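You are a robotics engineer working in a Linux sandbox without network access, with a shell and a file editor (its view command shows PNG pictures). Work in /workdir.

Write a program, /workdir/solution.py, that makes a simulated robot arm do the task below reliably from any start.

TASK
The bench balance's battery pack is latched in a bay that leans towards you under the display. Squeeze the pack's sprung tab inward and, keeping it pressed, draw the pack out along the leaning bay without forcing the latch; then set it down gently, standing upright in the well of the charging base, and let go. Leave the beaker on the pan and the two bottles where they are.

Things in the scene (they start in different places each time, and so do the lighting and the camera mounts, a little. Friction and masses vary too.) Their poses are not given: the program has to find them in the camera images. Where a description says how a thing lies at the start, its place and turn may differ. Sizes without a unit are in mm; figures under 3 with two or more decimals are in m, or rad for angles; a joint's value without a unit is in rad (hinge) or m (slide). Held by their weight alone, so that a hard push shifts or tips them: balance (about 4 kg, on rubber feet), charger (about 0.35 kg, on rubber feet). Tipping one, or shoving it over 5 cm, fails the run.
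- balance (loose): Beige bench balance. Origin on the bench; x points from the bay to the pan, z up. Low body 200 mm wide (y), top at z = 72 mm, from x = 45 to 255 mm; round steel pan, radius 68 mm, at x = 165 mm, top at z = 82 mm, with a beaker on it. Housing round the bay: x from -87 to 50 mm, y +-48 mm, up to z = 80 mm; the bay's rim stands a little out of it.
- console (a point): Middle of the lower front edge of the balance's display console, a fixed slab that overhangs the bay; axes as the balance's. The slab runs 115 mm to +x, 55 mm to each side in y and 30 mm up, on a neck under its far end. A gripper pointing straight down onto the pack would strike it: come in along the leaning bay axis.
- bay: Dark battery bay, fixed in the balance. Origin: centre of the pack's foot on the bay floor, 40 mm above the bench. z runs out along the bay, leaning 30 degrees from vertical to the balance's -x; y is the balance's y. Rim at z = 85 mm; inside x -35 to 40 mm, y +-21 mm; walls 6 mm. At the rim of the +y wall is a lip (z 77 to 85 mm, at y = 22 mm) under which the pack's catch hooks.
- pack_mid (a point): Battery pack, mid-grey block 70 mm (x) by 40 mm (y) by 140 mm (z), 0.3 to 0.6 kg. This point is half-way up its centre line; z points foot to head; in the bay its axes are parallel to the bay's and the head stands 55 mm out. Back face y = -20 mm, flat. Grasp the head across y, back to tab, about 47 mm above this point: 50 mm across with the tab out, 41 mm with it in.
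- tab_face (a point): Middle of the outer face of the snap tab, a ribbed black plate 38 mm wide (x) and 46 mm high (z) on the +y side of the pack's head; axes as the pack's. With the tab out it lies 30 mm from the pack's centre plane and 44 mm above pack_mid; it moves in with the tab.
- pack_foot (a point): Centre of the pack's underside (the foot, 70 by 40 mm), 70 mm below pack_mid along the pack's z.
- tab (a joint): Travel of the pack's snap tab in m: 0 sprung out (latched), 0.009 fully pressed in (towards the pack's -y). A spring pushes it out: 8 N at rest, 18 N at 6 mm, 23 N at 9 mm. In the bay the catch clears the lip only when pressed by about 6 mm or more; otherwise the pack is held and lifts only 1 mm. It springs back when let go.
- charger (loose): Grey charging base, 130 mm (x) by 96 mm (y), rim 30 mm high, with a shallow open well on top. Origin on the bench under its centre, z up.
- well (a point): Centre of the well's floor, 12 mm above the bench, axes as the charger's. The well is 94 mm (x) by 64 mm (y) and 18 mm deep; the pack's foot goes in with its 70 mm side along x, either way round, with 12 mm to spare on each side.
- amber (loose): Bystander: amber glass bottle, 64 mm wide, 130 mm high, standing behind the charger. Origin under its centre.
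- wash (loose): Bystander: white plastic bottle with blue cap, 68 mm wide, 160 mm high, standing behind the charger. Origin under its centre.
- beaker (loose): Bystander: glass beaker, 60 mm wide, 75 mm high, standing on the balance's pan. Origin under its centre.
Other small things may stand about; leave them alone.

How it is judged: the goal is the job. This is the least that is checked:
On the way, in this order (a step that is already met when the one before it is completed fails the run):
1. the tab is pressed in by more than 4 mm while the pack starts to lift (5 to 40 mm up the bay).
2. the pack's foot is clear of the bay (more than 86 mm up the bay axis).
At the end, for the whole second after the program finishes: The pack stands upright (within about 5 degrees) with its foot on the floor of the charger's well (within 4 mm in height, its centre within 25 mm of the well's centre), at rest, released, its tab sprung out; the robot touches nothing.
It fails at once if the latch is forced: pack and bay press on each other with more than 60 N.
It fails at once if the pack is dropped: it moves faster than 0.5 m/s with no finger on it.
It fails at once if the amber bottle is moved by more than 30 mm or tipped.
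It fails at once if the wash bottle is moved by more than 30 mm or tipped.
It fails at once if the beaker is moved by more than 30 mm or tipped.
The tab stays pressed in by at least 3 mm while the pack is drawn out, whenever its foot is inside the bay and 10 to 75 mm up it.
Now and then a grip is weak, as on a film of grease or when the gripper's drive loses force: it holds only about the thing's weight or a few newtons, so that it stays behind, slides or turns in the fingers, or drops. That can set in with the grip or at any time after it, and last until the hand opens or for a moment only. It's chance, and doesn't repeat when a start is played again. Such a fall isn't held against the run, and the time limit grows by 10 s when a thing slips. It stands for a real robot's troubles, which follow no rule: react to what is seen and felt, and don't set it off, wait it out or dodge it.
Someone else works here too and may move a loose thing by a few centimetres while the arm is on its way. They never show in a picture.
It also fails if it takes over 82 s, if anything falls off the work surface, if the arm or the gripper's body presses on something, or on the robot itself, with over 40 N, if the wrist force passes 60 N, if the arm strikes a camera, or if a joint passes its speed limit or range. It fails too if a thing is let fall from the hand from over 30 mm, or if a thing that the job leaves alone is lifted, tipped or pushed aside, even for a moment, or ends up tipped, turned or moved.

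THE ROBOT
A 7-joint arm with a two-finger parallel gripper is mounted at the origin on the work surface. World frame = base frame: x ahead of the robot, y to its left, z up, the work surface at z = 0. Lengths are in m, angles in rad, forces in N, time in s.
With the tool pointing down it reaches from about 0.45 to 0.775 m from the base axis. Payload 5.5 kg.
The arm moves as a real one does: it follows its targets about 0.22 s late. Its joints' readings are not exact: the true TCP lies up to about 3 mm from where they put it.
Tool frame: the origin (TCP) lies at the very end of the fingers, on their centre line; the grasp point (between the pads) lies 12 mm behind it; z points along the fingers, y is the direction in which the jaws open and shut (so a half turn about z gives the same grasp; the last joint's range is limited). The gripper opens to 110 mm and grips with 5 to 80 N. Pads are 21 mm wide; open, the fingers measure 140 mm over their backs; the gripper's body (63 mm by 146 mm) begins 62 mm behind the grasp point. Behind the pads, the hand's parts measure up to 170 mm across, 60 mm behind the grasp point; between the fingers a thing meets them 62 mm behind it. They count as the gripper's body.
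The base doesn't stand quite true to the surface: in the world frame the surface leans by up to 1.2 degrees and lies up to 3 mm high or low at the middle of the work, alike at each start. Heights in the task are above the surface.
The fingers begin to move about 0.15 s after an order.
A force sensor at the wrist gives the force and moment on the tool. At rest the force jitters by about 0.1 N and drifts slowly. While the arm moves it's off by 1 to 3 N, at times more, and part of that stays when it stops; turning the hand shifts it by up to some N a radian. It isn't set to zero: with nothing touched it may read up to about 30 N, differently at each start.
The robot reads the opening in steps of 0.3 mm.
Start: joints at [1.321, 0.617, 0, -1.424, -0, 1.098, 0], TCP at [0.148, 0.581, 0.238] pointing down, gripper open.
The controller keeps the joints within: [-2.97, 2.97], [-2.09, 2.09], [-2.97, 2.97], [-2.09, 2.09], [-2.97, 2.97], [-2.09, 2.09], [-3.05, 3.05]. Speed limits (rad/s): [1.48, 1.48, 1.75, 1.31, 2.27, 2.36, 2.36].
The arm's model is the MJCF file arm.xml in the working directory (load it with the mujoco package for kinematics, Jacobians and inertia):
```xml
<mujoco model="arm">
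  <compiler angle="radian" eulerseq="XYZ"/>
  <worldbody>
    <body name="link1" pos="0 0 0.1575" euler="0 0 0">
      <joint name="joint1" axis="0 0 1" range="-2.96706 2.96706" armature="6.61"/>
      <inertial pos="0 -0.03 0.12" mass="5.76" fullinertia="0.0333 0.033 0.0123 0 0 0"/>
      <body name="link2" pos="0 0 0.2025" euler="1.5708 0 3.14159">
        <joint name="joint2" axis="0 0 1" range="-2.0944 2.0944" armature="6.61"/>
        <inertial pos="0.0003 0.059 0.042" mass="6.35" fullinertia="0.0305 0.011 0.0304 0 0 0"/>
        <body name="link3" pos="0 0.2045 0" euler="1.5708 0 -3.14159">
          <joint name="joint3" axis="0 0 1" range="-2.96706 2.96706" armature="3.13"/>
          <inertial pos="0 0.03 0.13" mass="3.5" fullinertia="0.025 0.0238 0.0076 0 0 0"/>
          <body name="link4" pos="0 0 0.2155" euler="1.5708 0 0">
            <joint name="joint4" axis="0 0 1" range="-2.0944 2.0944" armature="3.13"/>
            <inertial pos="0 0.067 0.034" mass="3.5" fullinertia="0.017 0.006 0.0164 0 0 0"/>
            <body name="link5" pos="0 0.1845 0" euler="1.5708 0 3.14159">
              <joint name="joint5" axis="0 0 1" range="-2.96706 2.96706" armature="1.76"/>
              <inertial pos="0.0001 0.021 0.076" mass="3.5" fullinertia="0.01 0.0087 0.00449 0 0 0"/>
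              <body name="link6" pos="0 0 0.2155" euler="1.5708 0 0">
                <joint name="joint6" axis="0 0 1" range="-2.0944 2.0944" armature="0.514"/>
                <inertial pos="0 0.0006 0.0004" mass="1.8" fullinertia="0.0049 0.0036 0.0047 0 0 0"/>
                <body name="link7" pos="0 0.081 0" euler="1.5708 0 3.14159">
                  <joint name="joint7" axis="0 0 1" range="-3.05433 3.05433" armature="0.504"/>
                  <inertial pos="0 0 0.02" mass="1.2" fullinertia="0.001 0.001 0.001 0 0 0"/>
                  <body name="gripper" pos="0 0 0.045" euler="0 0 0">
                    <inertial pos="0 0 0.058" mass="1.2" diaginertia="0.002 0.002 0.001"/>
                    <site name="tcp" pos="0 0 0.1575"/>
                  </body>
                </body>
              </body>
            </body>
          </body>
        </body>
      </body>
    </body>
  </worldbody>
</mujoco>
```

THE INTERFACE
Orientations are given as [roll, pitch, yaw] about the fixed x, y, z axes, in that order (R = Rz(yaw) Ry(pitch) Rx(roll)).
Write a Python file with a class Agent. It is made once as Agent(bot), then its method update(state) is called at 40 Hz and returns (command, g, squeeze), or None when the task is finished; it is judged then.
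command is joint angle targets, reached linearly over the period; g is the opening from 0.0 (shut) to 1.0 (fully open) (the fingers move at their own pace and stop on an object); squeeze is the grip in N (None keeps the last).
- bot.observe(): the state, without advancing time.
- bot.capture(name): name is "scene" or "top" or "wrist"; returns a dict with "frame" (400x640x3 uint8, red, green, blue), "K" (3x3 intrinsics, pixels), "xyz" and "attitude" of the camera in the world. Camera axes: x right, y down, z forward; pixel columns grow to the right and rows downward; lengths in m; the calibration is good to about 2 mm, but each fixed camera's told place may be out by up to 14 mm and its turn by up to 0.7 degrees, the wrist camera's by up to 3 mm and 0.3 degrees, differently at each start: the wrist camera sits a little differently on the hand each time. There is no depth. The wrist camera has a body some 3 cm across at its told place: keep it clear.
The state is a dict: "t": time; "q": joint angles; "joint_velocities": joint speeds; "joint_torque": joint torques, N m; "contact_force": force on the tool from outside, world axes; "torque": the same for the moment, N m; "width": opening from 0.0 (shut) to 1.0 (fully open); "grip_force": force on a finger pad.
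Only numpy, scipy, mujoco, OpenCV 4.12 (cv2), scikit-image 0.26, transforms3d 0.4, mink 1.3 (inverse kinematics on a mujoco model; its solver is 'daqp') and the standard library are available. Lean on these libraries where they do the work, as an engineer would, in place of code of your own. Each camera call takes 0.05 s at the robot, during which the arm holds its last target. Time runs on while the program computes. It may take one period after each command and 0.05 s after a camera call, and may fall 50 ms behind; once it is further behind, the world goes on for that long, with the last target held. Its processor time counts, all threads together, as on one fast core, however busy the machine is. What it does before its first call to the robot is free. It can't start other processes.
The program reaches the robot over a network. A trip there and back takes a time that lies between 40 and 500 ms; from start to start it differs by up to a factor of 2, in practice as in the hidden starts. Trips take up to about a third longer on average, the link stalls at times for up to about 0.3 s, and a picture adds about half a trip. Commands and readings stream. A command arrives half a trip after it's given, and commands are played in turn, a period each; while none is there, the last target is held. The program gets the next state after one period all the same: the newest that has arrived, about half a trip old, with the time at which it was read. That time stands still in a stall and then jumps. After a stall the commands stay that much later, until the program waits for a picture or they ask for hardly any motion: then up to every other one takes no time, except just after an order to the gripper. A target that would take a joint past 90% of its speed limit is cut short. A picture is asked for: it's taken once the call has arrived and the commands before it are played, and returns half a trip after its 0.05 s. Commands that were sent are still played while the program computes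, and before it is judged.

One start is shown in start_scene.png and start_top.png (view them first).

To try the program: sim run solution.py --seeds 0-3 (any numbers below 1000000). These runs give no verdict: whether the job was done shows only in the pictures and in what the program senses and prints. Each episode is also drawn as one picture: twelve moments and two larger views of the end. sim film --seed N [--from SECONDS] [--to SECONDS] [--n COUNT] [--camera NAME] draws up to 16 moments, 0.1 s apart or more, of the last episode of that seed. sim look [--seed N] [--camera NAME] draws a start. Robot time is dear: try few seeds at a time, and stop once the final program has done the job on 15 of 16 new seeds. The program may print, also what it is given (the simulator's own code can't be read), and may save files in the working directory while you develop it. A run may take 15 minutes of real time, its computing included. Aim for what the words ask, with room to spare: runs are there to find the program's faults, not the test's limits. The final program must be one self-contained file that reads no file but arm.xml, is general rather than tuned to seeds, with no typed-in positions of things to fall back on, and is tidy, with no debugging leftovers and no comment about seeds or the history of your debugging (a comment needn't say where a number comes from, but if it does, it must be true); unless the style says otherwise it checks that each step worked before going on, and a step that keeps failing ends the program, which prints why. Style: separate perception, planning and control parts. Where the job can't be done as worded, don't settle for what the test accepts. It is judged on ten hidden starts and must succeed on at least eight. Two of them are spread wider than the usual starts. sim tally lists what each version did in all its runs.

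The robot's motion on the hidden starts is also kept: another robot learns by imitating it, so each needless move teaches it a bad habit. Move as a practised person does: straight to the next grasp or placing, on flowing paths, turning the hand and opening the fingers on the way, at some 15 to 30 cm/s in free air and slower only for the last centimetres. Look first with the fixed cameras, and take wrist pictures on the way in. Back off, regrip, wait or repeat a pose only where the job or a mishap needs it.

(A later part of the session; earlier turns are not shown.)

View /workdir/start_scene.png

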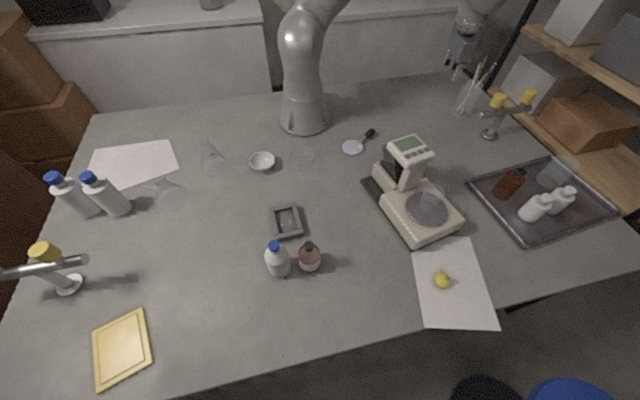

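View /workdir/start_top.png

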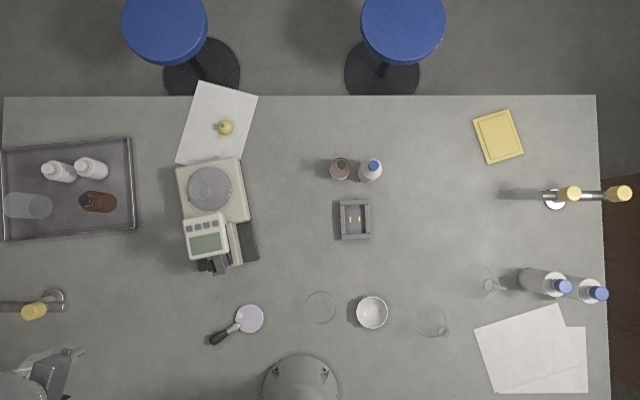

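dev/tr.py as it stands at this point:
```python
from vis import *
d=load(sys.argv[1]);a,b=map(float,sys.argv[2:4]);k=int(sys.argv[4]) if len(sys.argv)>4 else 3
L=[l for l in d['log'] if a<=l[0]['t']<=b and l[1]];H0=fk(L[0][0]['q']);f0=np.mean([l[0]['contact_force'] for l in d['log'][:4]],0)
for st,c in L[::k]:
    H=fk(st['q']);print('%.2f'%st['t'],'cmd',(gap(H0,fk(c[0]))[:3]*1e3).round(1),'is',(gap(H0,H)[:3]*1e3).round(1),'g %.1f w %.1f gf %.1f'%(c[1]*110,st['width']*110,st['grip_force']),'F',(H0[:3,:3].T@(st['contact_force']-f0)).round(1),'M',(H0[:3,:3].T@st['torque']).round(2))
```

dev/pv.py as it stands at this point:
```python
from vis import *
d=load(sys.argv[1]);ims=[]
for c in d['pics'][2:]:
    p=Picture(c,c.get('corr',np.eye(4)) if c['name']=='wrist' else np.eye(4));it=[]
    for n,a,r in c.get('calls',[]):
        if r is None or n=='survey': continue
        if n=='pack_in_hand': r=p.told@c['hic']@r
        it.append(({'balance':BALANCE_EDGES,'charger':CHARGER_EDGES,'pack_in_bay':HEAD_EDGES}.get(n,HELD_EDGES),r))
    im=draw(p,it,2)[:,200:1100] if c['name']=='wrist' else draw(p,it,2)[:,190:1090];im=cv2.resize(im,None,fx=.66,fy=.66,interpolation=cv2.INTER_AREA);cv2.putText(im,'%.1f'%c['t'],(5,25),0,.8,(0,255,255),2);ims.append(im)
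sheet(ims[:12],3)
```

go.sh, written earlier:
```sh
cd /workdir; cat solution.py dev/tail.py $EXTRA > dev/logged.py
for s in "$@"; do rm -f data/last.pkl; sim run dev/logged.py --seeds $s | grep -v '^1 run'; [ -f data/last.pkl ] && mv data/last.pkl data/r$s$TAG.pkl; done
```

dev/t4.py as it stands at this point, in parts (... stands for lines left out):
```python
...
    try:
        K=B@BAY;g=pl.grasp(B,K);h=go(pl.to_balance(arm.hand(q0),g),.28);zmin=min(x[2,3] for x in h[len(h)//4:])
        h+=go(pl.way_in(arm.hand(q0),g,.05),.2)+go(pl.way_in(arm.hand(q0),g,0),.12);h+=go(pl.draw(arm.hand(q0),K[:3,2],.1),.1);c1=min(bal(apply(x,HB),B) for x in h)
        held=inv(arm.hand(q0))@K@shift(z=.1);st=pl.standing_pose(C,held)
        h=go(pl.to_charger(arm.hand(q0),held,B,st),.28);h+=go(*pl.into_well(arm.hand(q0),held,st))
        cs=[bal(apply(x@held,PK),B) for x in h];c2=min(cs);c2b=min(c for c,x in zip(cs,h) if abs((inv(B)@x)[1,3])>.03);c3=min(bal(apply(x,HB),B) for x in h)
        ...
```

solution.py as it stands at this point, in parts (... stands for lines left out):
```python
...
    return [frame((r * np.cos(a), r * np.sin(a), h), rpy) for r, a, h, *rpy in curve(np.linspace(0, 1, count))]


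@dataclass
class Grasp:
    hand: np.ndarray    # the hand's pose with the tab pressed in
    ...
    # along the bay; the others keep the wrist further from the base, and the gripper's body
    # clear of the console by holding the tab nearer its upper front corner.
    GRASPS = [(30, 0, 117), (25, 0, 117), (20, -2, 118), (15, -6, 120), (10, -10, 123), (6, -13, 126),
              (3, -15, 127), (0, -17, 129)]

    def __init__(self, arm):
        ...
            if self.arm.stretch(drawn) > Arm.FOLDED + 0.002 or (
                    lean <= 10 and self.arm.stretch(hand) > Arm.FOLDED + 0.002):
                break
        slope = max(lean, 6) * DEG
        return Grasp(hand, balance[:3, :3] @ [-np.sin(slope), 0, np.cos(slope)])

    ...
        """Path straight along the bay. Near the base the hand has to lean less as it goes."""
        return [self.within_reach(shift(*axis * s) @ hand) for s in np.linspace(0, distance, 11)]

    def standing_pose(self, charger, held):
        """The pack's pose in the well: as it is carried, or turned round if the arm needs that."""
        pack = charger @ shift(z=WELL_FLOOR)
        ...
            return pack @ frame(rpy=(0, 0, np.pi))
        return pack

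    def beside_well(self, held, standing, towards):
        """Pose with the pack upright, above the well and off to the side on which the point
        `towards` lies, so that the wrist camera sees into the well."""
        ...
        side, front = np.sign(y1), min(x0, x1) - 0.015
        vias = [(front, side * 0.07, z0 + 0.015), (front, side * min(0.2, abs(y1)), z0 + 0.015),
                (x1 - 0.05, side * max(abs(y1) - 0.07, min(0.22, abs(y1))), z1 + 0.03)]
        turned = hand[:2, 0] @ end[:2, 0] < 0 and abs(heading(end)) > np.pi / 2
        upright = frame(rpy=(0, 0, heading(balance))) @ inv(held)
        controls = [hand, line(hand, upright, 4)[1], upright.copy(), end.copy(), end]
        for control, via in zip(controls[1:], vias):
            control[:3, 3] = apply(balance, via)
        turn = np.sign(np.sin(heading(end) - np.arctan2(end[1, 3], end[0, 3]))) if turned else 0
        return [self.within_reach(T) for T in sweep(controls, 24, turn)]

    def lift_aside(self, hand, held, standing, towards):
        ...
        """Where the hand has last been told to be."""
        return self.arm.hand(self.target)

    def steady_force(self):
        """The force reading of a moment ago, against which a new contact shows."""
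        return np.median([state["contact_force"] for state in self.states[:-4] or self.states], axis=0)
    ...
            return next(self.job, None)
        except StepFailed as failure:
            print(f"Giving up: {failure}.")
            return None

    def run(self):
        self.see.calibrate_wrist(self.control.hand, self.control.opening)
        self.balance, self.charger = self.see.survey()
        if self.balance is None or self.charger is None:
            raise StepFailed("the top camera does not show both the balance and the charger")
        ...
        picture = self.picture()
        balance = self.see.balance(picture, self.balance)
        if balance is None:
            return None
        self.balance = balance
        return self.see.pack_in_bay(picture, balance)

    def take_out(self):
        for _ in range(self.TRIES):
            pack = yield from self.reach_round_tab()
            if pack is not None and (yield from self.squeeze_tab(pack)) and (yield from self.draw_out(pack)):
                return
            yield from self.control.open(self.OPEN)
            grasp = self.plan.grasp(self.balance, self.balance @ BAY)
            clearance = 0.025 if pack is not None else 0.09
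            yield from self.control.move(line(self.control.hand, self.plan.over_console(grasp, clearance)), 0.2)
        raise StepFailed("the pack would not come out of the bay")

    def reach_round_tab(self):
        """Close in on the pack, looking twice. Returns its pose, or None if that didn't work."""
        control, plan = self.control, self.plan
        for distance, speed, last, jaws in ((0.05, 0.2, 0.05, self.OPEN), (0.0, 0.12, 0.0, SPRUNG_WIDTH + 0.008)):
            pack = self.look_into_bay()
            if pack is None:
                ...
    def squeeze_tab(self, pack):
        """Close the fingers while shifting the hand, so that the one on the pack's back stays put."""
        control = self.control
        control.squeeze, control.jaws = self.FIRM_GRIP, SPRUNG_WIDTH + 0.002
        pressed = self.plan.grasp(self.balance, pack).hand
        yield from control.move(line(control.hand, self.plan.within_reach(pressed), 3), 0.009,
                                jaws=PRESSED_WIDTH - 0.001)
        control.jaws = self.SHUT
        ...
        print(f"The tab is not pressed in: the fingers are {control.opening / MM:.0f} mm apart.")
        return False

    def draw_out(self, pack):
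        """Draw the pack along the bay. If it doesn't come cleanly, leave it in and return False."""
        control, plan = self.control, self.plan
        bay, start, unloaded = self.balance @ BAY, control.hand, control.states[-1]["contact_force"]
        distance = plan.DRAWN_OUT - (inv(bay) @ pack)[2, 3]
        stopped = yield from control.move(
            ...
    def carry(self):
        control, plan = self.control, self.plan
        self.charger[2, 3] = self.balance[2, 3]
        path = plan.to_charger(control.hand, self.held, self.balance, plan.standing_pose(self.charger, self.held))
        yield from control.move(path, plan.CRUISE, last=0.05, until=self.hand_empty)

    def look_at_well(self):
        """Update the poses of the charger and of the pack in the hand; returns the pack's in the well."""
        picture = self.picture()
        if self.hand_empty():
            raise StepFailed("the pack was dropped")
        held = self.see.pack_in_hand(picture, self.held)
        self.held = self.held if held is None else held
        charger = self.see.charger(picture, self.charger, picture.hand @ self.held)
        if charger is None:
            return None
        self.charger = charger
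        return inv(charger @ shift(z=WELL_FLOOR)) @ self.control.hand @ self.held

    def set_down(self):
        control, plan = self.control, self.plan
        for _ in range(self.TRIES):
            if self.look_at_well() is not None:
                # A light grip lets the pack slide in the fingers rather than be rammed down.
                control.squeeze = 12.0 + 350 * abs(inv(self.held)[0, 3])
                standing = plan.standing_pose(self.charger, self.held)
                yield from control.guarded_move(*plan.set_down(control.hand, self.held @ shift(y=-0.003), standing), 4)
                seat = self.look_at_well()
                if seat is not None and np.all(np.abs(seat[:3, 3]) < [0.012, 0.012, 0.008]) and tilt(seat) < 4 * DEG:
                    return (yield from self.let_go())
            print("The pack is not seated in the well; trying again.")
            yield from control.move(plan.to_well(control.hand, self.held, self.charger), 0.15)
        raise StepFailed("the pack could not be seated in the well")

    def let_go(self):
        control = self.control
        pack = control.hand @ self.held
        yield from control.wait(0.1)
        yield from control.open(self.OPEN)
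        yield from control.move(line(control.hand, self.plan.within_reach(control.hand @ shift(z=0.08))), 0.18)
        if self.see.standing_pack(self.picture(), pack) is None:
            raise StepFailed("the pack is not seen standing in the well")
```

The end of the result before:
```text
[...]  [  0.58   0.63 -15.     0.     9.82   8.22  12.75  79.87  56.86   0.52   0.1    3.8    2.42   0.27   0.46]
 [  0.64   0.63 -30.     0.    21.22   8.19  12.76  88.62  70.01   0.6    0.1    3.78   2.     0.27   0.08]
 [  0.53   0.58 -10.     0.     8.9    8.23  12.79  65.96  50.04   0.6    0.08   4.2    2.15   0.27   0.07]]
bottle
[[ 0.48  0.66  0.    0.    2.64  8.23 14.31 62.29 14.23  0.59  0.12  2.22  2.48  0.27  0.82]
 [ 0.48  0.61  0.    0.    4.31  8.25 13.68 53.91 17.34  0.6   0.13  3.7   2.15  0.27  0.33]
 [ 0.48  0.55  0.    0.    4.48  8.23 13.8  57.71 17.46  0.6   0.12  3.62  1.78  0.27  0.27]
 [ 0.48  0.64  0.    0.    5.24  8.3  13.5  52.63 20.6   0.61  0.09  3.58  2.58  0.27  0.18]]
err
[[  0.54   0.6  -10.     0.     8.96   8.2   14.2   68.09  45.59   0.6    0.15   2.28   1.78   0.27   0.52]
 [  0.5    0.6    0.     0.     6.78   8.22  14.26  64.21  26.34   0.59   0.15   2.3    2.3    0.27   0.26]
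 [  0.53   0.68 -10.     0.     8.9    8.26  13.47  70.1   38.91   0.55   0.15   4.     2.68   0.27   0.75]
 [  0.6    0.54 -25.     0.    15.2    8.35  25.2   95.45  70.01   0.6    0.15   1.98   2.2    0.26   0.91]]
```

```bash
cd /workdir; python - <<'E'
s=open('dev/p2.py').read()
a=s.index("def sweep");b=s.index("@dataclass")
s=s[:a]+'''def sweep(controls, count=20):
    """Poses on a smooth curve guided by control poses, which bends round the robot's base."""
    x, y, z = np.array([T[:3, 3] for T in controls]).T
    roll, pitch, yaw = Rotation.from_matrix([T[:3, :3] for T in controls]).as_euler("xyz").T
    bearing = np.arctan2(y, x)
    twist = (yaw - bearing + np.pi) % (2 * np.pi) - np.pi   # about what the last joint has to give
    if np.abs(np.unwrap(twist)).max() < np.pi + 0.3:
        twist = np.unwrap(twist)
    degree = min(3, len(controls) - 1)
    knots = np.r_[[0] * degree, np.linspace(0, 1, len(controls) - degree + 1), [1] * degree]
    curve = BSpline(knots, np.c_[np.hypot(x, y), bearing, z, roll, pitch, bearing + twist], degree)
    return [frame((r * np.cos(a), r * np.sin(a), h), rpy) for r, a, h, *rpy in curve(np.linspace(0, 1, count))]


'''+s[b:]
s=s.replace("        turned = hand[:2, 0] @ end[:2, 0] < 0 and abs(heading(end)) > np.pi / 2\n","")
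s=s.replace("        turn = np.sign(np.sin(heading(end) - np.arctan2(end[1, 3], end[0, 3]))) if turned else 0\n","").replace("sweep(controls, 24, turn)","sweep(controls, 24)")
s=s.replace("(0, -17, 129)]","(0, -17, 129), (-3, -19, 131), (-6, -22, 133)]")
a=s.index("    def standing_pose");b=s.index("    def beside_well")
s=s[:a]+'''    def standing_pose(self, charger, hand, held):
        """The pack's pose in the well: the way round it is carried, unless the arm can't reach that."""
        def shortfall(pack):
            stretch = self.arm.stretch(pack @ inv(held))
            return max(0, stretch - Arm.STRETCHED, Arm.FOLDED - stretch)

        options = [charger @ frame((x, 0, WELL_FLOOR), (0, 0, yaw)) for yaw in (0, np.pi) for x in (0, -0.006)]
        return min(options, key=lambda pack: (shortfall(pack), pack[:2, 1] @ hand[:2, 1] < 0))

'''+s[b:]
s=s.replace('''        slope = max(lean, 6)''','''        slope = max(lean, 6)''')
open('dev/p2.py','w').write(s)

s=open('dev/p3.py').read()
s=s.replace('''    def steady_force''','''    def lag(self):
        """How far the hand was from its target at the last reading."""
        return np.linalg.norm((self.arm.hand(self.states[-1]["q"]) - self.hand)[:3, 3])

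    def steady_force''')
a=s.index("    def take_out");b=s.index("    def reach_round_tab")
s=s[:a]+'''    def take_out(self):
        control = self.control
        for _ in range(self.TRIES):
            pack = yield from self.reach_round_tab()
            if pack is not None:
                unloaded = control.states[-1]["contact_force"]
                if (yield from self.squeeze_tab(pack)) and (yield from self.draw_out(pack, unloaded)):
                    return
            yield from control.open(self.OPEN)
            grasp = self.plan.grasp(self.balance, self.balance @ BAY)
            clearance = 0.025 if pack is not None else 0.09
            yield from control.move(line(control.hand, self.plan.over_console(grasp, clearance)), 0.2)
        raise StepFailed("the pack would not come out of the bay")

'''+s[b:]
s=s.replace('''                return None
        return pack
''','''                return None
        control.jaws = SPRUNG_WIDTH + 0.003
        yield from control.wait(0.6, until=lambda: control.lag() < 0.003)
        return pack
''')
s=s.replace("control.squeeze, control.jaws = self.FIRM_GRIP, SPRUNG_WIDTH + 0.002\n        pressed = self.plan.grasp(self.balance, pack).hand\n","control.squeeze, control.jaws = self.FIRM_GRIP, SPRUNG_WIDTH + 0.002\n        pressed = shift(*pack[:3, 2] * 0.0005) @ self.plan.grasp(self.balance, pack).hand\n")
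s=s.replace("def draw_out(self, pack):","def draw_out(self, pack, unloaded):").replace('bay, start, unloaded = self.balance @ BAY, control.hand, control.states[-1]["contact_force"]','bay, start = self.balance @ BAY, control.hand')
s=s.replace("plan.standing_pose(self.charger, self.held))\n        yield from control.move","plan.standing_pose(self.charger, control.hand, self.held))\n        yield from control.move")
a=s.index("    def look_at_well");b=s.index("    def let_go")
s=s[:a]+'''    def look_at_well(self):
        """Update the poses of the pack in the hand and of the charger; False if that isn't seen."""
        picture = self.picture()
        if self.hand_empty():
            raise StepFailed("the pack was dropped")
        held = self.see.pack_in_hand(picture, self.held)
        self.held = self.held if held is None else held
        charger = self.see.charger(picture, self.charger, picture.hand @ self.held)
        self.charger = self.charger if charger is None else charger
        return charger is not None

    def set_down(self):
        control, plan = self.control, self.plan
        for _ in range(self.TRIES):
            if self.look_at_well() and (yield from self.lower_into_well()):
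                return (yield from self.let_go())
            print("The pack is not seated in the well; looking again.")
            control.squeeze = self.FIRM_GRIP
            standing = plan.standing_pose(self.charger, control.hand, self.held)
            yield from control.move(plan.lift_aside(control.hand, self.held, standing, self.balance[:3, 3]), 0.15)
        raise StepFailed("the pack could not be seated in the well")

    def lower_into_well(self):
        """Lower the pack until it touches. Returns True if it then stands on the well's floor."""
        control, plan = self.control, self.plan
        # A light grip lets the pack slide in the fingers rather than be rammed down. The tab then
        # comes part of the way out, which shifts the pack in the hand.
        control.squeeze = 12.0 + 350 * abs(inv(self.held)[0, 3])
        eased = self.held.copy()
        eased[1, 3] = -0.003
        standing = plan.standing_pose(self.charger, control.hand, eased)
        touched = yield from control.guarded_move(*plan.into_well(control.hand, eased, standing), 9,
                                                  last=plan.TOUCH_SPEED)
        if not touched:
            yield from control.guarded_move(line(control.hand, shift(z=-0.015) @ control.hand, 3), plan.TOUCH_SPEED, 3)
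        self.look_at_well()
        seat = inv(self.charger @ shift(z=WELL_FLOOR)) @ control.hand @ self.held
        print('seat', (seat[:3,3]/MM).round(1), round(tilt(seat)/DEG,1), (inv(standing)@control.hand@eased)[2,3].round(4), touched)
        return np.all(np.abs(seat[:3, 3]) < [0.014, 0.014, 0.008]) and tilt(seat) < 5 * DEG

'''+s[b:]
open('dev/p3.py','w').write(s)
s=open('dev/t4.py').read().replace("standing_pose(C,held)","standing_pose(C,arm.hand(q0),held)").replace(".475<rb",".455<rb");open('dev/t4.py','w').write(s)
E
cat dev/p[0-3].py > solution.py; python dev/t4.py 200 | head -20; bash dev/go.sh 0 5 7 2>&1
```

```text
rb [0.457 0.487 0.632 0.755 0.768] 0.63
rc [0.455 0.484 0.651 0.749 0.766] 0.64
lean [-30.   -30.   -30.     0.06   6.  ] -23.44
flip [0. 0. 0. 1. 1.] 0.03
handIn [ 1.327  6.757 21.22  21.271 21.271] 16.65
pack [8.173 8.185 8.238 8.744 8.842] 8.31
pack30 [12.704 12.822 14.474 52.391 70.352] 19.88
hand [ 40.891  58.316  85.717  99.985 100.107] 83.84
bottle [15.049 30.542 70.002 70.015 70.015] 64.26
speed [0.383 0.439 0.598 0.628 0.638] 0.58
err [0.071 0.073 0.107 0.146 0.154] 0.11
T0 [1.6   1.675 2.45  4.5   4.7  ] 2.85
T4 [1.3   1.574 2.388 3.076 3.3  ] 2.37
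zmin [0.265 0.265 0.265 0.266 0.266] 0.27
q7 [0.002 0.034 0.47  1.611 2.883] 0.51
handIn
[[ 0.46  0.71  6.    1.    1.33  8.28 13.52 54.48 69.36  0.64  0.12  3.55  2.95  0.27  1.17]
 [ 0.48  0.66  6.    0.    4.44  8.23 14.62 64.61 15.05  0.59  0.11  2.22  2.48  0.27  0.82]
 [ 0.49  0.73  3.    1.    5.13  8.24 14.41 59.74 69.36  0.57  0.14  2.3   2.62  0.27  1.6 ]
 [ 0.48  0.55  3.    0.    5.14  8.24 13.95 58.77 18.19  0.6   0.12  3.62  1.78  0.27  0.27]]
seed 0: ran (14.52 s, 0.17 s of it while the program computed)
  peaks (forces smoothed over 0.04 s; joint_speed as a share of its limit): {'wrist_N': 20.43, 'joint_speed': 0.59}
  printed:
    0.0 survey [array([613.7, 240. ,   0. ,   0. ,   0. , -19.6]), array([707.8, -67.7,  -0. ,  -0. ,   0. ,   8.4])] [0.91, 0.91, 0.91, 0.0, 0.0, 0.88, 0.88, 0.88, 0.83, 0.49]
    2.7 balance [606.7 235.7  -4.3  -0.5  -0.5 -19.1] [0.97]
    2.7 pack_in_bay [ 0.2  0.  -0.5  0.  -0.  -0. ] [0.83]
    3.7 balance [606.4 235.8  -4.5  -0.4  -0.4 -19.1] [1.0]
    3.7 pack_in_bay [ 0.3  0.  -0.5  0.  -0.1  0. ] [0.86]
    6.9 pack_in_hand [  0.2   0.3 117.5   0.   -0.6  -0. ] [0.87]
    9.2 pack_in_hand [  0.5   0.4 117.7   0.1  -0.1  -0.1] [0.88]
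    9.2 charger [703.2 -69.9  -4.3  -0.   -0.   10. ] [0.81]
    11.4 pack_in_hand [  0.5   3.5 117.7   0.2  -0.1  -0. ] [0.88]
    11.4 charger [703.8 -69.1  -4.9  -0.    0.    9.6] [0.65, 0.65]
    seat [-0.8 -1.6  2.2] 0.2 0.0016 False
    12.9 standing_pack [704.  -73.    9.   -0.3  -0.2  10.1] [0.91]
    The pack stands in the charger's well.
seed 0 drawn, picture: /workdir/pics/film_20_0.png
seed 5: ran (16.67 s, 0.25 s of it while the program computed)
  peaks (forces smoothed over 0.04 s; joint_speed as a share of its limit): {'wrist_N': 17.25, 'joint_speed': 0.4}
  printed:
    0.0 survey [array([ 458.6, -164.3,   -0. ,   -0. ,   -0. ,   -8.9]), array([472.8, 338.5,  -0. ,  -0. ,  -0. , -18.9])] [0.99, 0.99, 0.39, 0.31, 0.28, 0.79, 0.16, 0.24, 0.2, 0.15]
    4.4 balance [ 457.  -168.6   -3.    -0.5   -0.1   -8.4] [0.98]
    4.4 pack_in_bay [-0.2  0.1  0.1 -0.  -0.   0.1] [0.78]
    5.2 balance [ 457.  -166.4   -2.8   -0.    -0.    -8.4] [1.0]
    5.2 pack_in_bay [-0.3 -0.3 -0.   0.  -0.   0.2] [1.0]
    8.3 pack_in_hand [-18.2   0.4 131.1  -0.1  36.2  -0.3] [0.86]
    10.7 pack_in_hand [-17.7   0.6 131.3  -0.1  36.2  -0.5] [0.75]
    10.7 charger [465.9 338.3  -3.6  -0.   -0.  -18.2] [0.61, 0.77]
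    13.6 pack_in_hand [-17.4   2.4 131.2  -0.2  36.5  -0.7] [0.77]
    13.6 charger [466.1 338.9  -4.7  -0.   -0.  -19. ] [0.61, 0.54]
    seat [0.4 0.5 0.2] 0.3 -0.001 False
    15.1 standing_pack [465.  333.1   6.4  -0.4  -0.5 -17. ] [0.95]
    The pack stands in the charger's well.
seed 5 drawn, picture: /workdir/pics/film_21_5.png
seed 7: ran (18.62 s, 0.24 s of it while the program computed)
  peaks (forces smoothed over 0.04 s; joint_speed as a share of its limit): {'wrist_N': 12.98, 'joint_speed': 0.59}
  printed:
    0.0 survey [array([ 435.1, -301.8,    0. ,   -0. ,   -0. ,   -9.9]), array([559. , 399.4,   0. ,   0. ,   0. ,  13.3])] [0.93, 0.93, 0.34, 0.94, 0.43, 0.94, 0.93, 0.88, 0.17, 0.18]
    4.8 balance [ 431.9 -300.8   -2.4   -0.5   -0.   -10.6] [0.91]
    4.8 pack_in_bay [-0.2  0.3 -0.4 -0.  -0.1  0. ] [0.83]
    5.6 balance [ 432.2 -300.    -2.6   -0.5   -0.2  -10.6] [0.98]
    5.6 pack_in_bay [-0.3  0.1 -0.5  0.   0.2  0. ] [0.99]
    8.6 pack_in_hand [-10.4   0.3 123.5   0.1  24.2  -0. ] [0.72]
    11.7 pack_in_hand [ -9.3   0.3 125.   -0.   22.4  -0.2] [0.51, 0.85, 0.29]
    11.7 charger [562.3 401.6  -2.3   0.1  -0.   13.1] [0.87]
    15.4 pack_in_hand [ -9.2   3.1 125.   -0.2  22.5  -0.3] [0.83]
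    15.4 charger [561.8 403.   -3.1   0.    0.   13.4] [0.92]
    seat [ 0.3 -1.3 -4.2] 0.2 -0.0052 False
    17.1 standing_pack [563.8 397.4   5.7  -0.5   0.2  13.3] [0.95]
    The pack stands in the charger's well.
seed 7 drawn, picture: /workdir/pics/film_22_7.png
```

View /workdir/pics/film_21_5.png

```bash
cd /workdir; python dev/tr.py 5 5.8 8.8 5; echo;  python dev/tr.py 7 11.6 17 6; echo; python dev/tr.py 0 10.6 12.4 2; python dev/pv.py 7
```

View /workdir/pics/z.png

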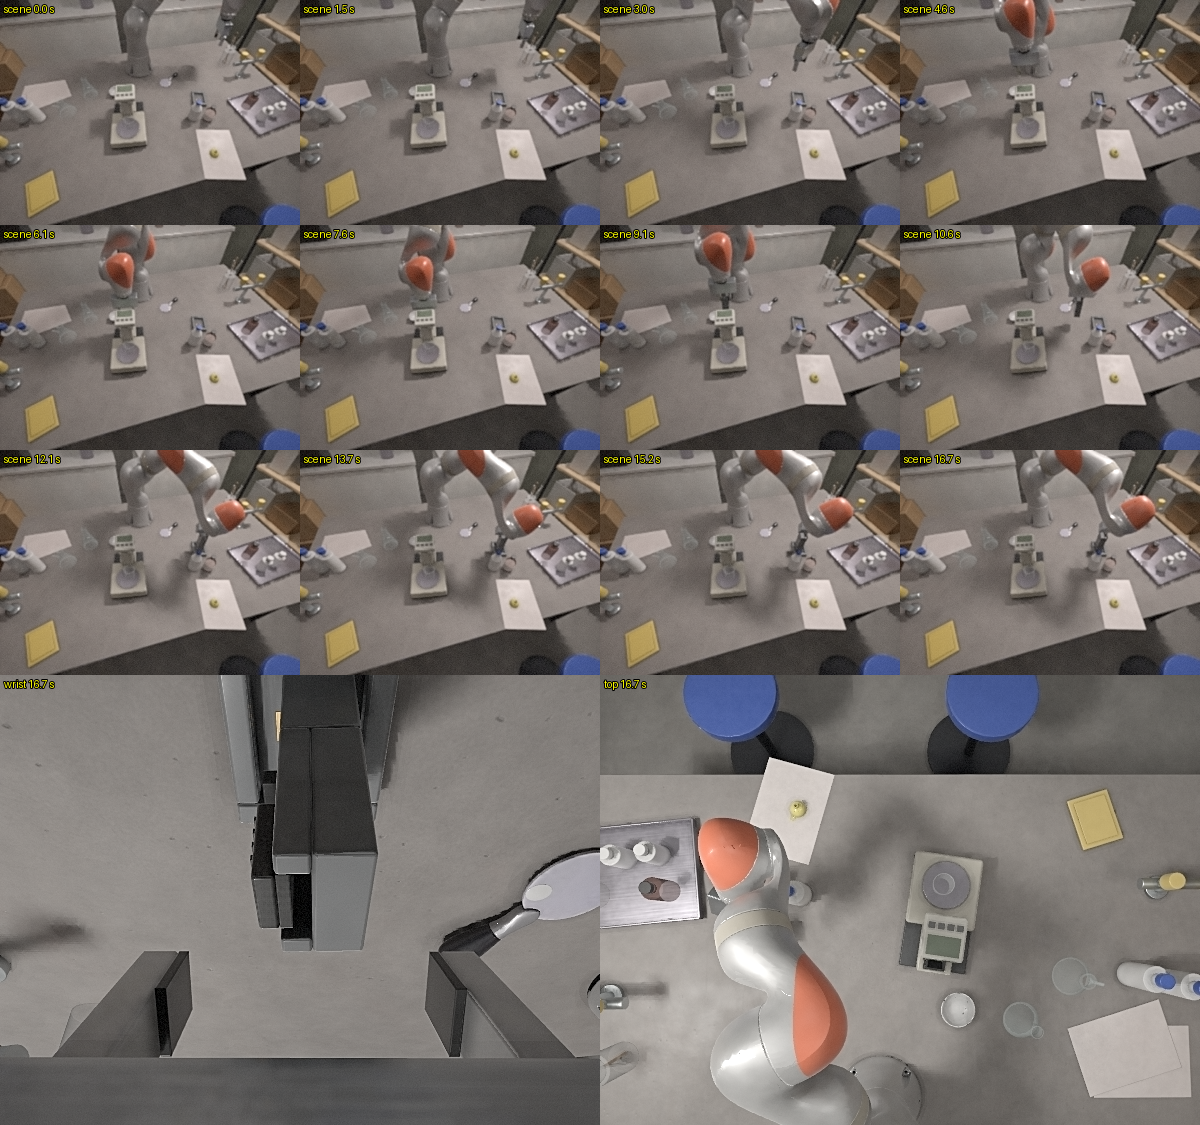

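```text
5.80 cmd [  5.5   0.4 -36.6] is [-0. -0.  0.] g 64.4 w 76.1 gf 0.0 F [ 0.2 -0.8  1. ] M [-0.29 -0.15 -0.06]
5.91 cmd [  6.8   0.4 -44.9] is [ 1.3  0.1 -8.3] g 59.8 w 73.0 gf 0.0 F [ 0.1 -0.2  0.8] M [-0.26 -0.17 -0.04]
6.05 cmd [  6.9   0.4 -45.6] is [  3.6   0.2 -23. ] g 53.0 w 67.6 gf 0.0 F [ 1.4 -0.7 -0.1] M [-0.29 -0.22 -0.03]
6.18 cmd [  6.9   0.4 -45.6] is [  5.5   0.4 -35.9] g 53.0 w 62.8 gf 0.0 F [ 0.8 -0.9 -0.9] M [-0.3  -0.18 -0.07]
6.31 cmd [  6.9   0.4 -45.6] is [  6.4   0.4 -42.4] g 53.0 w 56.9 gf 0.0 F [ 0.3 -0.2 -1.1] M [-0.29 -0.19 -0.05]
6.43 cmd [  6.9  -0.6 -45.6] is [  6.7   0.4 -44.7] g 49.1 w 53.2 gf 0.0 F [ 0.5  0.2 -0.4] M [-0.26 -0.17 -0.04]
6.55 cmd [  6.8  -1.7 -45.5] is [  6.8   0.4 -45.3] g 46.3 w 53.0 gf 0.0 F [ 0.7  0.1 -0. ] M [-0.27 -0.2  -0.04]
6.67 cmd [  6.8  -2.8 -45.4] is [  6.9   0.2 -45.5] g 43.4 w 51.8 gf 0.0 F [ 0.9 -0.1  0.2] M [-0.29 -0.21 -0.04]
6.80 cmd [  6.7  -3.9 -45.3] is [  6.8  -0.6 -45.5] g 40.6 w 49.0 gf 8.9 F [ 0.2  0.  -0. ] M [-0.21 -0.11  0.  ]
6.92 cmd [  6.7  -4.1 -45.2] is [  6.8  -1.7 -45.5] g 30.0 w 46.2 gf 13.5 F [ 1.5 -0.5 -3.3] M [-0.38 -0.33 -0.06]
7.05 cmd [  6.7  -4.1 -45.2] is [  6.8  -2.7 -45.4] g 30.0 w 43.4 gf 17.7 F [ 1.7 -0.4 -3.7] M [-0.32 -0.36 -0.05]
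7.18 cmd [  6.5  -4.1 -44.9] is [  6.7  -3.6 -45.3] g 30.0 w 39.7 gf 45.0 F [ 1.6 -0.2 -3.6] M [-0.25 -0.36 -0.03]
7.30 cmd [  4.3  -4.1 -41.5] is [  6.7  -3.9 -45.3] g 30.0 w 39.7 gf 45.0 F [ 1.6 -0.3 -3.5] M [-0.22 -0.34 -0.03]
7.39 cmd [  0.8  -4.1 -36.1] is [  6.7  -4.  -45.3] g 30.0 w 39.7 gf 45.0 F [ 1.7 -0.3 -3.8] M [-0.22 -0.35 -0.03]
7.56 cmd [ -5.7  -4.2 -26.1] is [  6.   -4.  -44.1] g 30.0 w 39.7 gf 45.0 F [ 2.3 -0.2 -3.9] M [-0.28 -0.46 -0.02]
7.67 cmd [-13.8  -4.3 -13.6] is [  4.2  -4.1 -41.4] g 30.0 w 39.7 gf 45.0 F [ 1.9 -0.3 -4.2] M [-0.29 -0.44 -0.03]
7.81 cmd [-21.9  -4.4  -1.2] is [ -0.   -4.1 -34.9] g 30.0 w 39.7 gf 45.0 F [ 1.7 -0.1 -4.8] M [-0.27 -0.29 -0.03]
7.93 cmd [-30.   -4.5  11.3] is [ -6.   -4.2 -25.2] g 30.0 w 39.7 gf 45.0 F [ 4.3 -0.3 -3.6] M [-0.29 -0.99 -0.01]
8.05 cmd [-38.   -4.5  23.8] is [-12.6  -4.3 -14.4] g 30.0 w 39.7 gf 45.0 F [ 8.1  0.1 -1.9] M [-0.32 -2.15  0.02]
8.10 cmd [-45.2  -4.6  34.8] is [-15.5  -4.3  -9.5] g 30.0 w 39.7 gf 45.0 F [ 7.7 -0.4 -1.9] M [-0.33 -2.31 -0.  ]
8.30 cmd [-47.7  -4.6  38.7] is [-28.1  -4.4  10.1] g 30.0 w 39.7 gf 45.0 F [ 7.9  0.2 -0.2] M [-0.32 -2.48 -0.02]
8.78 cmd [-48.2  -0.   39.6] is [-46.5  -4.6  36.8] g 30.0 w 39.7 gf 45.0 F [ 0.7 -0.3 -3.4] M [-0.31 -0.19 -0.03]

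11.62 cmd [29.4 32.2  1.2] is [-0.  0.  0.] g 30.0 w 39.4 gf 45.0 F [ 3.1  1.8 -3. ] M [ 0.09 -0.98  0.06]
12.18 cmd [32.3 38.9  1.2] is [27.9 30.7  1. ] g 30.0 w 39.4 gf 45.0 F [ 1.9  0.3 -3.6] M [-0.06 -0.91  0.06]
12.33 cmd [34.8 59.1 -0.1] is [30.8 33.1  1. ] g 30.0 w 44.8 gf 15.4 F [ 1.7 -0.3 -3.4] M [-0.01 -0.86  0.08]
12.48 cmd [38.7 83.3 -5.7] is [32.4 40.2  0.9] g 30.0 w 45.1 gf 15.2 F [ 1.  -1.8 -3.7] M [-0.23 -0.84  0.05]
12.63 cmd [ 45.2  97.4 -19.5] is [35.  57.8 -0.6] g 30.0 w 45.1 gf 15.2 F [ 2.  -0.2 -3.2] M [-0.14 -0.81  0.06]
12.78 cmd [ 49.9  97.8 -30. ] is [38.9 79.4 -6.4] g 30.0 w 45.1 gf 15.2 F [ 0.9  1.1 -2.2] M [-0.01 -0.79  0.07]
12.93 cmd [ 52.7  97.7 -36.2] is [ 44.3  92.8 -17.9] g 30.0 w 45.1 gf 15.2 F [ 0.7  1.5 -3.5] M [ 0.   -0.79  0.06]
13.08 cmd [ 54.3  97.8 -39.8] is [ 48.9  96.6 -28. ] g 30.0 w 45.1 gf 15.2 F [ 1.4 -0.  -3.6] M [-0.07 -0.79  0.06]
13.23 cmd [ 55.2  97.8 -41.8] is [ 52.   97.4 -34.9] g 30.0 w 45.1 gf 15.2 F [ 1.5  0.1 -4.1] M [-0.1  -0.81  0.06]
13.38 cmd [ 55.7  97.8 -42.8] is [ 53.9  97.7 -39. ] g 30.0 w 45.1 gf 15.2 F [ 1.3 -0.5 -3.9] M [-0.11 -0.79  0.05]
13.53 cmd [ 56.   97.8 -43.6] is [ 55.   97.7 -41.4] g 30.0 w 45.1 gf 15.2 F [ 1.5 -0.5 -3.5] M [-0.11 -0.79  0.05]
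13.68 cmd [ 56.3  97.8 -44.2] is [ 55.6  97.7 -42.7] g 30.0 w 45.1 gf 15.2 F [ 1.4 -0.4 -3.6] M [-0.11 -0.79  0.06]
13.83 cmd [ 56.6  97.8 -44.9] is [ 56.   97.7 -43.6] g 30.0 w 45.1 gf 15.2 F [ 1.4 -0.3 -3.3] M [-0.11 -0.78  0.06]
13.98 cmd [ 56.9  97.8 -45.6] is [ 56.3  97.7 -44.3] g 30.0 w 45.1 gf 15.2 F [ 1.6 -0.2 -3.6] M [-0.11 -0.79  0.05]
14.12 cmd [ 57.2  97.8 -46.3] is [ 56.6  97.7 -44.9] g 30.0 w 45.1 gf 15.2 F [ 1.6 -0.2 -3.6] M [-0.1  -0.79  0.06]
14.28 cmd [ 57.5  97.7 -47. ] is [ 56.9  97.7 -45.6] g 30.0 w 45.1 gf 15.2 F [ 1.1 -0.4 -3.5] M [-0.1  -0.78  0.06]
14.43 cmd [ 57.9  97.7 -47.7] is [ 57.2  97.7 -46.3] g 30.0 w 45.1 gf 15.2 F [ 1.3 -0.6 -3.6] M [-0.12 -0.78  0.06]
14.58 cmd [ 58.2  97.7 -48.4] is [ 57.5  97.7 -47. ] g 30.0 w 45.1 gf 15.2 F [ 1.4 -0.5 -3.7] M [-0.1  -0.78  0.06]
14.73 cmd [ 58.5  97.7 -49. ] is [ 57.8  97.7 -47.7] g 30.0 w 45.1 gf 15.2 F [ 1.4 -0.5 -3.8] M [-0.11 -0.79  0.06]
14.88 cmd [ 58.8  97.7 -49.7] is [ 58.1  97.7 -48.4] g 30.0 w 45.1 gf 15.2 F [ 1.4 -0.7 -3.6] M [-0.11 -0.79  0.05]
15.03 cmd [ 59.1  97.7 -50.4] is [ 58.4  97.7 -49.1] g 30.0 w 45.1 gf 15.2 F [ 1.4 -0.5 -3.6] M [-0.11 -0.79  0.06]
15.17 cmd [ 59.4  97.7 -51.1] is [ 58.7  97.7 -49.7] g 30.0 w 45.1 gf 15.2 F [ 1.7 -0.3 -3.6] M [-0.12 -0.79  0.06]
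15.32 cmd [ 59.7  97.7 -51.8] is [ 59.   97.7 -50.4] g 30.0 w 45.1 gf 15.2 F [ 0.8 -0.6 -2.3] M [-0.13 -0.63  0.04]
15.68 cmd [ 59.   97.7 -50.5] is [ 59.   97.8 -50.6] g 78.0 w 45.1 gf 15.2 F [-4.1 -0.5  3.3] M [-0.25  0.16 -0.06]
15.83 cmd [ 59.   97.7 -50.5] is [ 59.   97.7 -50.5] g 78.0 w 45.1 gf 15.2 F [-1.7 -0.4  0.3] M [-0.15 -0.27  0.01]
15.98 cmd [ 59.   97.7 -50.5] is [ 59.   97.8 -50.5] g 78.0 w 62.0 gf 0.0 F [-0.3 -0.5 -0.1] M [-0.12 -0.55  0.05]
16.13 cmd [ 58.9  97.7 -46.4] is [ 59.   97.7 -50.5] g 78.0 w 77.2 gf 0.0 F [-0.2 -0.5 -0.3] M [-0.12 -0.56  0.05]
16.28 cmd [ 58.4  97.8 -31.7] is [ 59.   97.7 -50.1] g 78.0 w 78.0 gf 0.0 F [-0.  -0.3 -0.8] M [-0.11 -0.56  0.05]
16.43 cmd [ 57.8  97.8 -12.6] is [ 58.9  97.7 -45.7] g 78.0 w 78.0 gf 0.0 F [ 0.2 -0.4 -1.1] M [-0.11 -0.57  0.06]
16.58 cmd [57.3 97.9  3.5] is [ 58.6  97.8 -33. ] g 78.0 w 78.0 gf 0.0 F [-0.5 -0.1 -0.7] M [-0.1  -0.56  0.04]
16.73 cmd [56.9 97.9 16.5] is [ 58.2  98.  -16. ] g 78.0 w 78.0 gf 0.0 F [ 0.7 -0.2  0.2] M [-0.11 -0.56  0.05]
16.88 cmd [56.6 98.  25.6] is [57.8 98.  -0. ] g 78.0 w 78.0 gf 0.0 F [ 0.4 -0.6  0.1] M [-0.11 -0.56  0.05]

10.60 cmd [ 0.2 -0.4 -9.3] is [0. 0. 0.] g 30.0 w 47.0 gf 12.1 F [ 0.6 -0.7 -3.8] M [ 0.18 -0.14  0.02]
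10.64 cmd [ 0.2 -0.4 -9.7] is [ 0.  -0.1 -1.7] g 30.0 w 47.0 gf 12.1 F [ 0.5 -1.3 -3.8] M [ 0.19 -0.14  0.03]
10.70 cmd [  0.2  -0.4 -10. ] is [ 0.  -0.2 -3.7] g 30.0 w 47.0 gf 12.1 F [ 0.8 -0.5 -3.4] M [ 0.2  -0.14  0.02]
10.73 cmd [  0.2  -0.4 -10.3] is [ 0.1 -0.3 -4.6] g 30.0 w 47.0 gf 12.1 F [ 0.4 -0.5 -3.7] M [ 0.2  -0.13  0.03]
10.78 cmd [  0.2  -0.4 -10.5] is [ 0.1 -0.3 -5.7] g 30.0 w 47.0 gf 12.1 F [-0.1 -0.4 -3.5] M [ 0.2  -0.12  0.02]
10.83 cmd [  0.2  -0.4 -10.8] is [ 0.1 -0.3 -6.9] g 30.0 w 47.0 gf 12.1 F [ 0.2 -0.4 -3.6] M [ 0.21 -0.13  0.02]
10.90 cmd [  0.2  -0.4 -11. ] is [ 0.1 -0.3 -8. ] g 30.0 w 47.0 gf 12.1 F [ 0.5 -0.3 -3.7] M [ 0.2  -0.13  0.02]
10.95 cmd [  0.2  -0.4 -11.3] is [ 0.1 -0.3 -8.7] g 30.0 w 47.0 gf 12.1 F [ 0.5 -0.4 -3.9] M [ 0.21 -0.13  0.03]
10.99 cmd [  0.2  -0.4 -11.5] is [ 0.1 -0.4 -9.1] g 30.0 w 47.0 gf 12.1 F [ 0.4 -0.2 -4. ] M [ 0.21 -0.15  0.02]
11.03 cmd [  0.2  -0.4 -11.8] is [ 0.1 -0.4 -9.5] g 30.0 w 47.0 gf 12.1 F [ 0.4 -0.4 -3.9] M [ 0.21 -0.13  0.02]
11.10 cmd [  0.2  -0.4 -12. ] is [  0.1  -0.4 -10. ] g 30.0 w 47.0 gf 12.1 F [ 0.2 -0.6 -4. ] M [ 0.2  -0.12  0.03]
11.15 cmd [  0.2  -0.4 -12.3] is [  0.1  -0.4 -10.3] g 30.0 w 47.0 gf 12.1 F [ 0.  -0.4 -3.9] M [ 0.2  -0.12  0.02]
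11.19 cmd [  0.2  -0.4 -12.5] is [  0.1  -0.4 -10.6] g 30.0 w 47.0 gf 12.1 F [ 0.  -0.3 -4. ] M [ 0.2  -0.12  0.02]
11.25 cmd [  0.2  -0.4 -12.7] is [  0.1  -0.4 -10.9] g 30.0 w 47.0 gf 12.1 F [ 0.1 -0.4 -3.9] M [ 0.21 -0.13  0.02]
11.30 cmd [  0.2  -0.4 -13. ] is [  0.1  -0.4 -11.2] g 30.0 w 47.0 gf 12.1 F [-0.2 -0.5 -3.8] M [ 0.2  -0.12  0.02]
11.35 cmd [  0.2  -0.4 -13.2] is [  0.1  -0.4 -11.4] g 30.0 w 47.0 gf 12.1 F [-0.2 -0.3 -3.6] M [ 0.21 -0.1   0.02]
11.38 cmd [  0.1  -0.4 -11.5] is [  0.1  -0.4 -11.6] g 30.0 w 47.0 gf 12.2 F [-1.8 -0.1  2.4] M [ 0.19  0.19 -0.  ]
11.72 cmd [  0.1  -0.4 -11.5] is [  0.3  -0.4 -11.6] g 30.0 w 47.0 gf 12.2 F [-2.8  0.4  8.1] M [0.25 0.45 0.01]
11.77 cmd [  0.1  -0.4 -11.5] is [  0.2  -0.4 -11.6] g 78.0 w 47.0 gf 12.2 F [-1.8  0.2  4.9] M [0.23 0.24 0.01]
11.82 cmd [  0.1  -0.4 -11.5] is [  0.2  -0.4 -11.6] g 78.0 w 47.0 gf 12.2 F [-0.9  0.1  2.6] M [0.21 0.09 0.02]
11.88 cmd [  0.1  -0.4 -11.5] is [  0.2  -0.4 -11.6] g 78.0 w 47.0 gf 12.2 F [-0.6 -0.   1.2] M [ 0.21 -0.    0.03]
11.92 cmd [  0.1  -0.4 -11.5] is [  0.1  -0.4 -11.6] g 78.0 w 47.0 gf 12.2 F [-0.1 -0.1  0.5] M [ 0.2  -0.06  0.03]
11.96 cmd [  0.1  -0.4 -11.5] is [  0.1  -0.4 -11.6] g 78.0 w 47.0 gf 12.2 F [ 0.1 -0.1  0.1] M [ 0.2  -0.1   0.03]
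12.01 cmd [  0.1  -0.4 -11.5] is [  0.1  -0.4 -11.6] g 78.0 w 47.0 gf 12.2 F [ 0.1 -0.2 -0.4] M [ 0.2  -0.12  0.03]
12.05 cmd [  0.1  -0.4 -11.5] is [  0.1  -0.4 -11.5] g 78.0 w 47.0 gf 12.2 F [ 0.1 -0.1 -0.6] M [ 0.19 -0.14  0.03]
12.12 cmd [  0.1  -0.4 -11.5] is [  0.1  -0.3 -11.5] g 78.0 w 64.0 gf 0.0 F [ 0.5 -0.4 -0.2] M [ 0.19 -0.14  0.02]
12.18 cmd [  0.1  -0.4 -10.8] is [  0.1  -0.4 -11.5] g 78.0 w 73.0 gf 0.0 F [ 0.4 -0.4 -0.3] M [ 0.2  -0.13  0.03]
12.21 cmd [ 0.1 -0.4 -8.6] is [  0.1  -0.4 -11.5] g 78.0 w 75.5 gf 0.0 F [ 0.4 -0.3 -0.2] M [ 0.2  -0.14  0.02]
12.28 cmd [ 0.1 -0.4 -4.9] is [  0.1  -0.4 -11.5] g 78.0 w 77.5 gf 0.0 F [ 0.5 -0.3 -0.3] M [ 0.21 -0.14  0.02]
12.32 cmd [ 0.1 -0.4  0.3] is [  0.1  -0.4 -11.5] g 78.0 w 77.8 gf 0.0 F [ 0.5 -0.3 -0.3] M [ 0.2  -0.14  0.02]
12.38 cmd [ 0.1 -0.4  7. ] is [  0.1  -0.4 -11.5] g 78.0 w 78.0 gf 0.0 F [ 0.4 -0.2 -0.4] M [ 0.19 -0.13  0.02]
```

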